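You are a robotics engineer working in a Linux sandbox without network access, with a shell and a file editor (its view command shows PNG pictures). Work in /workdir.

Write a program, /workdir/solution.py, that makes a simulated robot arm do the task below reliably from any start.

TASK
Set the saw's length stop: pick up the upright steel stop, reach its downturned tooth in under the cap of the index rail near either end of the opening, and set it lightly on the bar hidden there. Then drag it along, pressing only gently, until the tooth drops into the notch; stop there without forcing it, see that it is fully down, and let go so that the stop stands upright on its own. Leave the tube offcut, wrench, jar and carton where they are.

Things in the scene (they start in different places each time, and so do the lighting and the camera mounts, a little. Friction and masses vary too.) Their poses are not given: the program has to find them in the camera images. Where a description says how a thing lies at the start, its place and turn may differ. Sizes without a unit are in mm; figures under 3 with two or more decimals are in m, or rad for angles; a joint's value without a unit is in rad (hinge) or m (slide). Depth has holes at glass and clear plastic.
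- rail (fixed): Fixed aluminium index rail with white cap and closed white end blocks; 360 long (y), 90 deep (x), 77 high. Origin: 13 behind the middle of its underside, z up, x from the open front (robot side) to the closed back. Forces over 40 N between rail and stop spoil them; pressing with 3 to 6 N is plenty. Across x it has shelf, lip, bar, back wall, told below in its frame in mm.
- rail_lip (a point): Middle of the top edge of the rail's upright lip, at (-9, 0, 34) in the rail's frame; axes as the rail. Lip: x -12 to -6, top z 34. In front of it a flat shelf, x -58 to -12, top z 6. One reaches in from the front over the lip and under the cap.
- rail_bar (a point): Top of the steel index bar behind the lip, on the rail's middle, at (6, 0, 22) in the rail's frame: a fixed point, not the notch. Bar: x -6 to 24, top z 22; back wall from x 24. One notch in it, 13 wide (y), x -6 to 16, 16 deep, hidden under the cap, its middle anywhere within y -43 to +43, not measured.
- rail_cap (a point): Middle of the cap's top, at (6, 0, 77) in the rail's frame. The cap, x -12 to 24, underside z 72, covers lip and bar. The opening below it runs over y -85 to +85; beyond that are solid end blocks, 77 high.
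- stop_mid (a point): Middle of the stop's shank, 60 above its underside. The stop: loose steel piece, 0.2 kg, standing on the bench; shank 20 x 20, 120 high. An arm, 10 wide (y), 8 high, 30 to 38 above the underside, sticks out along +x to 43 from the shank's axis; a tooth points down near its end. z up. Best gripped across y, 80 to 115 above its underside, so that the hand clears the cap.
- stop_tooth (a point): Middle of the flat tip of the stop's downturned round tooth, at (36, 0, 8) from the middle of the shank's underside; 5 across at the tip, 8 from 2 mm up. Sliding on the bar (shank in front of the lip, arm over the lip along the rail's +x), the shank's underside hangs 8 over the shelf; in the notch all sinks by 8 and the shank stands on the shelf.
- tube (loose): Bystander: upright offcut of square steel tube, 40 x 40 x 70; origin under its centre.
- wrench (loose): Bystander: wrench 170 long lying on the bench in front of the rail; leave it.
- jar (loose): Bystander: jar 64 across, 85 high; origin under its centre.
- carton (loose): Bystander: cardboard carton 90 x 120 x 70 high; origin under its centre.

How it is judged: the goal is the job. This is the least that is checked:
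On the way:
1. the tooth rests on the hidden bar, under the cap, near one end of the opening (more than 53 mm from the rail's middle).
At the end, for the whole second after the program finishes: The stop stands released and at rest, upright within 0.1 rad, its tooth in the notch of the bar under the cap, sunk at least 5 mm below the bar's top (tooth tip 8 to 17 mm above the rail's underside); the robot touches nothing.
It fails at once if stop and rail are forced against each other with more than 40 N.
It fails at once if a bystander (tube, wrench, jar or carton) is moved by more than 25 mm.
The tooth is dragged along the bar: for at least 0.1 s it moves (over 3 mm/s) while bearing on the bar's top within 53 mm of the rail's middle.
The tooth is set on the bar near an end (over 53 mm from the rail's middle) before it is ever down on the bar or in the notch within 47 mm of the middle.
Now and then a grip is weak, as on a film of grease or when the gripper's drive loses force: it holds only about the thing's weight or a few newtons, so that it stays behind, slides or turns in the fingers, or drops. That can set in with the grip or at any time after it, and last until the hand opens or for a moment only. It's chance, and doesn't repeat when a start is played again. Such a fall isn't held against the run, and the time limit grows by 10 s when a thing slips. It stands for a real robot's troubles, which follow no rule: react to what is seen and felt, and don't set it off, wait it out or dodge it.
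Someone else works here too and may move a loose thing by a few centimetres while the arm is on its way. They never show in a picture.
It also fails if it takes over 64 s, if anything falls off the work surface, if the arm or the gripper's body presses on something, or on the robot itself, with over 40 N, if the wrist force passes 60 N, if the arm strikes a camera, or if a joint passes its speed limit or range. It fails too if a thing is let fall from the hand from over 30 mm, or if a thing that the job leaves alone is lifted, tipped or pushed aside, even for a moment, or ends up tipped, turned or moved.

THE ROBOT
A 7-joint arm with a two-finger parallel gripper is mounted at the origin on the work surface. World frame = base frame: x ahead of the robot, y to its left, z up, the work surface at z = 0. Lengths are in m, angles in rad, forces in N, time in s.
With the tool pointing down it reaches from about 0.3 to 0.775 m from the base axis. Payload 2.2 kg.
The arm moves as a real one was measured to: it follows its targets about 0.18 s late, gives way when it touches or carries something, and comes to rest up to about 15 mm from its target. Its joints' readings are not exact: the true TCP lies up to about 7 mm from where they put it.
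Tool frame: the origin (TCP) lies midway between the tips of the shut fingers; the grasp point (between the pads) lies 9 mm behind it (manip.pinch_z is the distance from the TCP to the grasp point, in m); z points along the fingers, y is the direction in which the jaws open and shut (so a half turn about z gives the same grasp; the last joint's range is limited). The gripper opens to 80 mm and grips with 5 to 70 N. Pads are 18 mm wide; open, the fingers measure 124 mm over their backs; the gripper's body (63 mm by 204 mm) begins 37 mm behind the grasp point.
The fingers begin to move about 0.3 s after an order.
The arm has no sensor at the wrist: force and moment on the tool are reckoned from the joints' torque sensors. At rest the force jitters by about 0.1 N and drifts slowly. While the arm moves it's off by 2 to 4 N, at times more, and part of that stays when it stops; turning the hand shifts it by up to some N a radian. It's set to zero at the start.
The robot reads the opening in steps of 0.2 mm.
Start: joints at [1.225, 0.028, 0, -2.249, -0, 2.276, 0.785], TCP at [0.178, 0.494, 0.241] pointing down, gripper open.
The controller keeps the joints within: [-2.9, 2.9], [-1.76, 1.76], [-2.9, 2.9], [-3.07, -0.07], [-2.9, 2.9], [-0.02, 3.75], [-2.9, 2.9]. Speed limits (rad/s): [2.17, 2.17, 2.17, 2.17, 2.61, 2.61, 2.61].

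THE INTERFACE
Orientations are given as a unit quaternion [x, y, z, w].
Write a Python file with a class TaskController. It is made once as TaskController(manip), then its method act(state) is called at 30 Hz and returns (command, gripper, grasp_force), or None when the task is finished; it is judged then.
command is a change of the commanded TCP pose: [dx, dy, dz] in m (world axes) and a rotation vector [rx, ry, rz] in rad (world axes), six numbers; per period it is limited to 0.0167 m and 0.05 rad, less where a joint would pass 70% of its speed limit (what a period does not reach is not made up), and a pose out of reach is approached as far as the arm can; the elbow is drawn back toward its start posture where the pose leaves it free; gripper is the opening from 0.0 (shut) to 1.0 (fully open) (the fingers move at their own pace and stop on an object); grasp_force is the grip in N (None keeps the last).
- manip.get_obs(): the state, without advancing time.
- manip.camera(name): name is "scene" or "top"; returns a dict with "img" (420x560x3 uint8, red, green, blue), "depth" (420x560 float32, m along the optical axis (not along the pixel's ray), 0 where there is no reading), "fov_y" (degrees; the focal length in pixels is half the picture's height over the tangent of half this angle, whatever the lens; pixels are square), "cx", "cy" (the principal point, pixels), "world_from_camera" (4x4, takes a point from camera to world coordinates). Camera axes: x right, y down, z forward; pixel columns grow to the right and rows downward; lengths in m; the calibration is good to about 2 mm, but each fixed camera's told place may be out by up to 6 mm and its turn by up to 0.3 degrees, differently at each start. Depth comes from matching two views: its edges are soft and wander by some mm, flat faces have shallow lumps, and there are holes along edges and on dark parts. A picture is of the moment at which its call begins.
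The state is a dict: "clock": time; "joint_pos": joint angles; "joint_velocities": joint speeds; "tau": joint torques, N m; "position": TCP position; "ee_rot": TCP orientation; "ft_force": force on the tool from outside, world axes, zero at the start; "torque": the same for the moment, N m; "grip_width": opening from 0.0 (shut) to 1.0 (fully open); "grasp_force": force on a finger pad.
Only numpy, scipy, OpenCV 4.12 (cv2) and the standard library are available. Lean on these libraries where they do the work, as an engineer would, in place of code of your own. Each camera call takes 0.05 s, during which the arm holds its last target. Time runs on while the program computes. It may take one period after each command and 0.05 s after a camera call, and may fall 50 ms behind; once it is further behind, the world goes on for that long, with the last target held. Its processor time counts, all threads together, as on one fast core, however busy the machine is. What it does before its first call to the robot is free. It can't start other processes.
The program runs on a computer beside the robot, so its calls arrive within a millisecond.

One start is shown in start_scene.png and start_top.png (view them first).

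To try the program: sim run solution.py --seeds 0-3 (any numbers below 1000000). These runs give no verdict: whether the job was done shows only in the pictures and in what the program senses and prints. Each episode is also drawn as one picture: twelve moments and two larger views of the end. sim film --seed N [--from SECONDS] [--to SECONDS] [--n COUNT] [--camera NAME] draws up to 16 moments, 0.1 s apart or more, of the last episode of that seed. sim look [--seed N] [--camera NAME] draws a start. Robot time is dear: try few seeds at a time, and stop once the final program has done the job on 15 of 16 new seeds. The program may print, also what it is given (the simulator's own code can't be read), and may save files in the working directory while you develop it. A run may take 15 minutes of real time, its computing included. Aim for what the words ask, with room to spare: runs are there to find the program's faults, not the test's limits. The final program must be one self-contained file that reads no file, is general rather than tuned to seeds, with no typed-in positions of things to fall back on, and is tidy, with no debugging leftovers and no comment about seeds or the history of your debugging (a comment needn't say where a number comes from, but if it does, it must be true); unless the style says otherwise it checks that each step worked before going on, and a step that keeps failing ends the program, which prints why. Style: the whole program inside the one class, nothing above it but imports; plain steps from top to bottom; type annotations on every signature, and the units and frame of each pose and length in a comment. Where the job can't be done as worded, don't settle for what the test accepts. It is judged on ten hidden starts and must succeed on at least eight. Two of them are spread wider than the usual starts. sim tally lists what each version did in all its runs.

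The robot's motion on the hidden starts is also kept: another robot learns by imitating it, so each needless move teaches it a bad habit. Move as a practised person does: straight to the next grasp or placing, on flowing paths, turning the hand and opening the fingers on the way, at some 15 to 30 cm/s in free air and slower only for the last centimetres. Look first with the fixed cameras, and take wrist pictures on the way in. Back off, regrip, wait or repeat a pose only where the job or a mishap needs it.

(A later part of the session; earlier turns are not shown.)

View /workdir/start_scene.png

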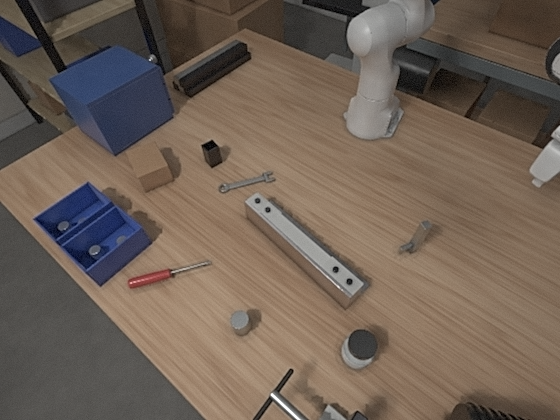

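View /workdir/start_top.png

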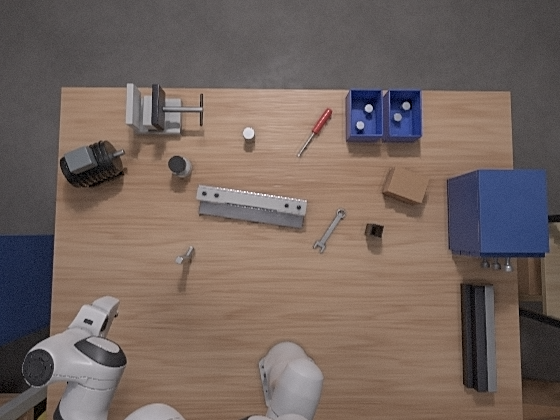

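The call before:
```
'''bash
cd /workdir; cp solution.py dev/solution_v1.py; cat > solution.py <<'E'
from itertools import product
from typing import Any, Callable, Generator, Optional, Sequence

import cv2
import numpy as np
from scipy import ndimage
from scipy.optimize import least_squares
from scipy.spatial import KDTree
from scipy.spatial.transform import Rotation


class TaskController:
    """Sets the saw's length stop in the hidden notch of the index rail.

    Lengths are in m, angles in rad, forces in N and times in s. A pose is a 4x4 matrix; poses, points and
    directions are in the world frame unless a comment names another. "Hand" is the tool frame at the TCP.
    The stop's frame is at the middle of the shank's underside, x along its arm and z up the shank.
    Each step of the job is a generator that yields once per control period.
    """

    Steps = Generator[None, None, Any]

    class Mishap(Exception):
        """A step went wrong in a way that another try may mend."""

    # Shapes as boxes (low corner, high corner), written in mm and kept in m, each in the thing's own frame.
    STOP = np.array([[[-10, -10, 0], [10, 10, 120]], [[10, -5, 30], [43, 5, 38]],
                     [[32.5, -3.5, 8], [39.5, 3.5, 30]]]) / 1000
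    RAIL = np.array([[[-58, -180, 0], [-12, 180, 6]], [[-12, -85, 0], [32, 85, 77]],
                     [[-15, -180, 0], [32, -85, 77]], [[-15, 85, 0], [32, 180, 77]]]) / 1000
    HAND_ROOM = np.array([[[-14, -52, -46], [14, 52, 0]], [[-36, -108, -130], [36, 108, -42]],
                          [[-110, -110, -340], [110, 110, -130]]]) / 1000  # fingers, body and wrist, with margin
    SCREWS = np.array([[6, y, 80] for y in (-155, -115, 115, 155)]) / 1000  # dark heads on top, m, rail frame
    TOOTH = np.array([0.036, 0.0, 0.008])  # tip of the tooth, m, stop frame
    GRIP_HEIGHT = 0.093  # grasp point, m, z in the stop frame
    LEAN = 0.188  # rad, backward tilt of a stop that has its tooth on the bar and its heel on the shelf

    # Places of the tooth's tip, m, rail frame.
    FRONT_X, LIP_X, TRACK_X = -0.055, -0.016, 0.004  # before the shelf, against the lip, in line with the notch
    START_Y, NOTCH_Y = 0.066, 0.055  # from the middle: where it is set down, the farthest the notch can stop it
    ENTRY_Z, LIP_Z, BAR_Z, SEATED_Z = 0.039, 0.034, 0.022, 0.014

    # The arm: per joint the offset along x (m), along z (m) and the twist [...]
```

View /workdir/pics/b.png

```text
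530_75 [400.9 -359.3 0.0 | 0.0 0.0 145.1] 67386 turn -1.83 T 3.62 (0.0 0.0 0.0) 0.07774 [27. 98. 14. 46.  4.]
537_108 [467.1 -313.3 0.0 | 0.0 0.0 -36.7] 63177 turn -1.87 T 3.53 (0.0 0.0 0.0) 0.09984 [24. 89. 12. 45.  4.]
  fallen [443.1 86.2 9.6 | 89.8 0.0 -180.0] 0.11884403228759766
552_85 [401.9 -258.5 0.0 | 0.0 0.0 71.2] 63546 turn -3.12 T 3.27 (0.0 0.0 0.0) 0.1156 [25. 96. 12. 34.  4.]
572_-116 [453.4 323.9 0.0 | 0.0 0.0 112.0] 62743 turn 0.73 T 1.65 (0.0 0.0 0.0) 0.07073 [23. 92. 14. 22.  4.]
573_-37 [496.4 364.1 0.0 | 0.0 0.0 -62.9] 60893 turn 0.82 T 1.72 (0.0 0.0 0.0) 0.08766 [ 24. 108.  13.  15.   4.]
581_-8 [373.1 333.1 0.0 | 0.0 0.0 134.2] 65681 turn 1.12 T 1.64 (0.0 0.0 0.0) 0.09778 [24. 96. 14. 24.  4.]
587_-15 [478.7 230.2 0.0 | 0.0 0.0 73.9] 62045 turn 0.06 T 1.91 (0.0 0.0 0.0) 0.08722 [ 17. 100.  12.  24.   4.]
625_102 [324.7 354.1 0.0 | 0.0 0.0 72.3] 73928 turn 0.04 T 1.24 (0.0 0.0 0.0) 0.1017 [20. 92. 14. 25.  4.]
638_119 [362.9 -349.3 0.0 | 0.0 0.0 145.9] 65173 turn -1.82 T 3.83 (0.0 0.0 0.0) 0.1152 [ 23. 115.  13.  48.   4.]
653_54 [364.7 335.8 0.0 | 0.0 0.0 86.5] 64338 turn 0.28 T 1.38 (0.0 0.0 0.0) 0.06728 [23. 96. 13. 24.  3.]
664_-61 [422.6 308.8 0.0 | 0.0 0.0 -57.8] 63595 turn 0.91 T 1.59 (0.0 0.0 0.0) 0.06606 [ 17. 102.  12.  14.   4.]
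676_110 [498.1 -210.5 0.0 | 0.0 0.0 -79.0] 66926 turn -2.60 T 3.23 (0.0 0.0 0.0) 0.1013 [25. 93. 13. 22.  4.]
698_-18 [422.4 -181.7 0.0 | 0.0 0.0 36.2] 62839 turn -3.74 T 3.32 (0.0 0.0 0.0) 0.06148 [25. 94. 12. 49.  3.]
```

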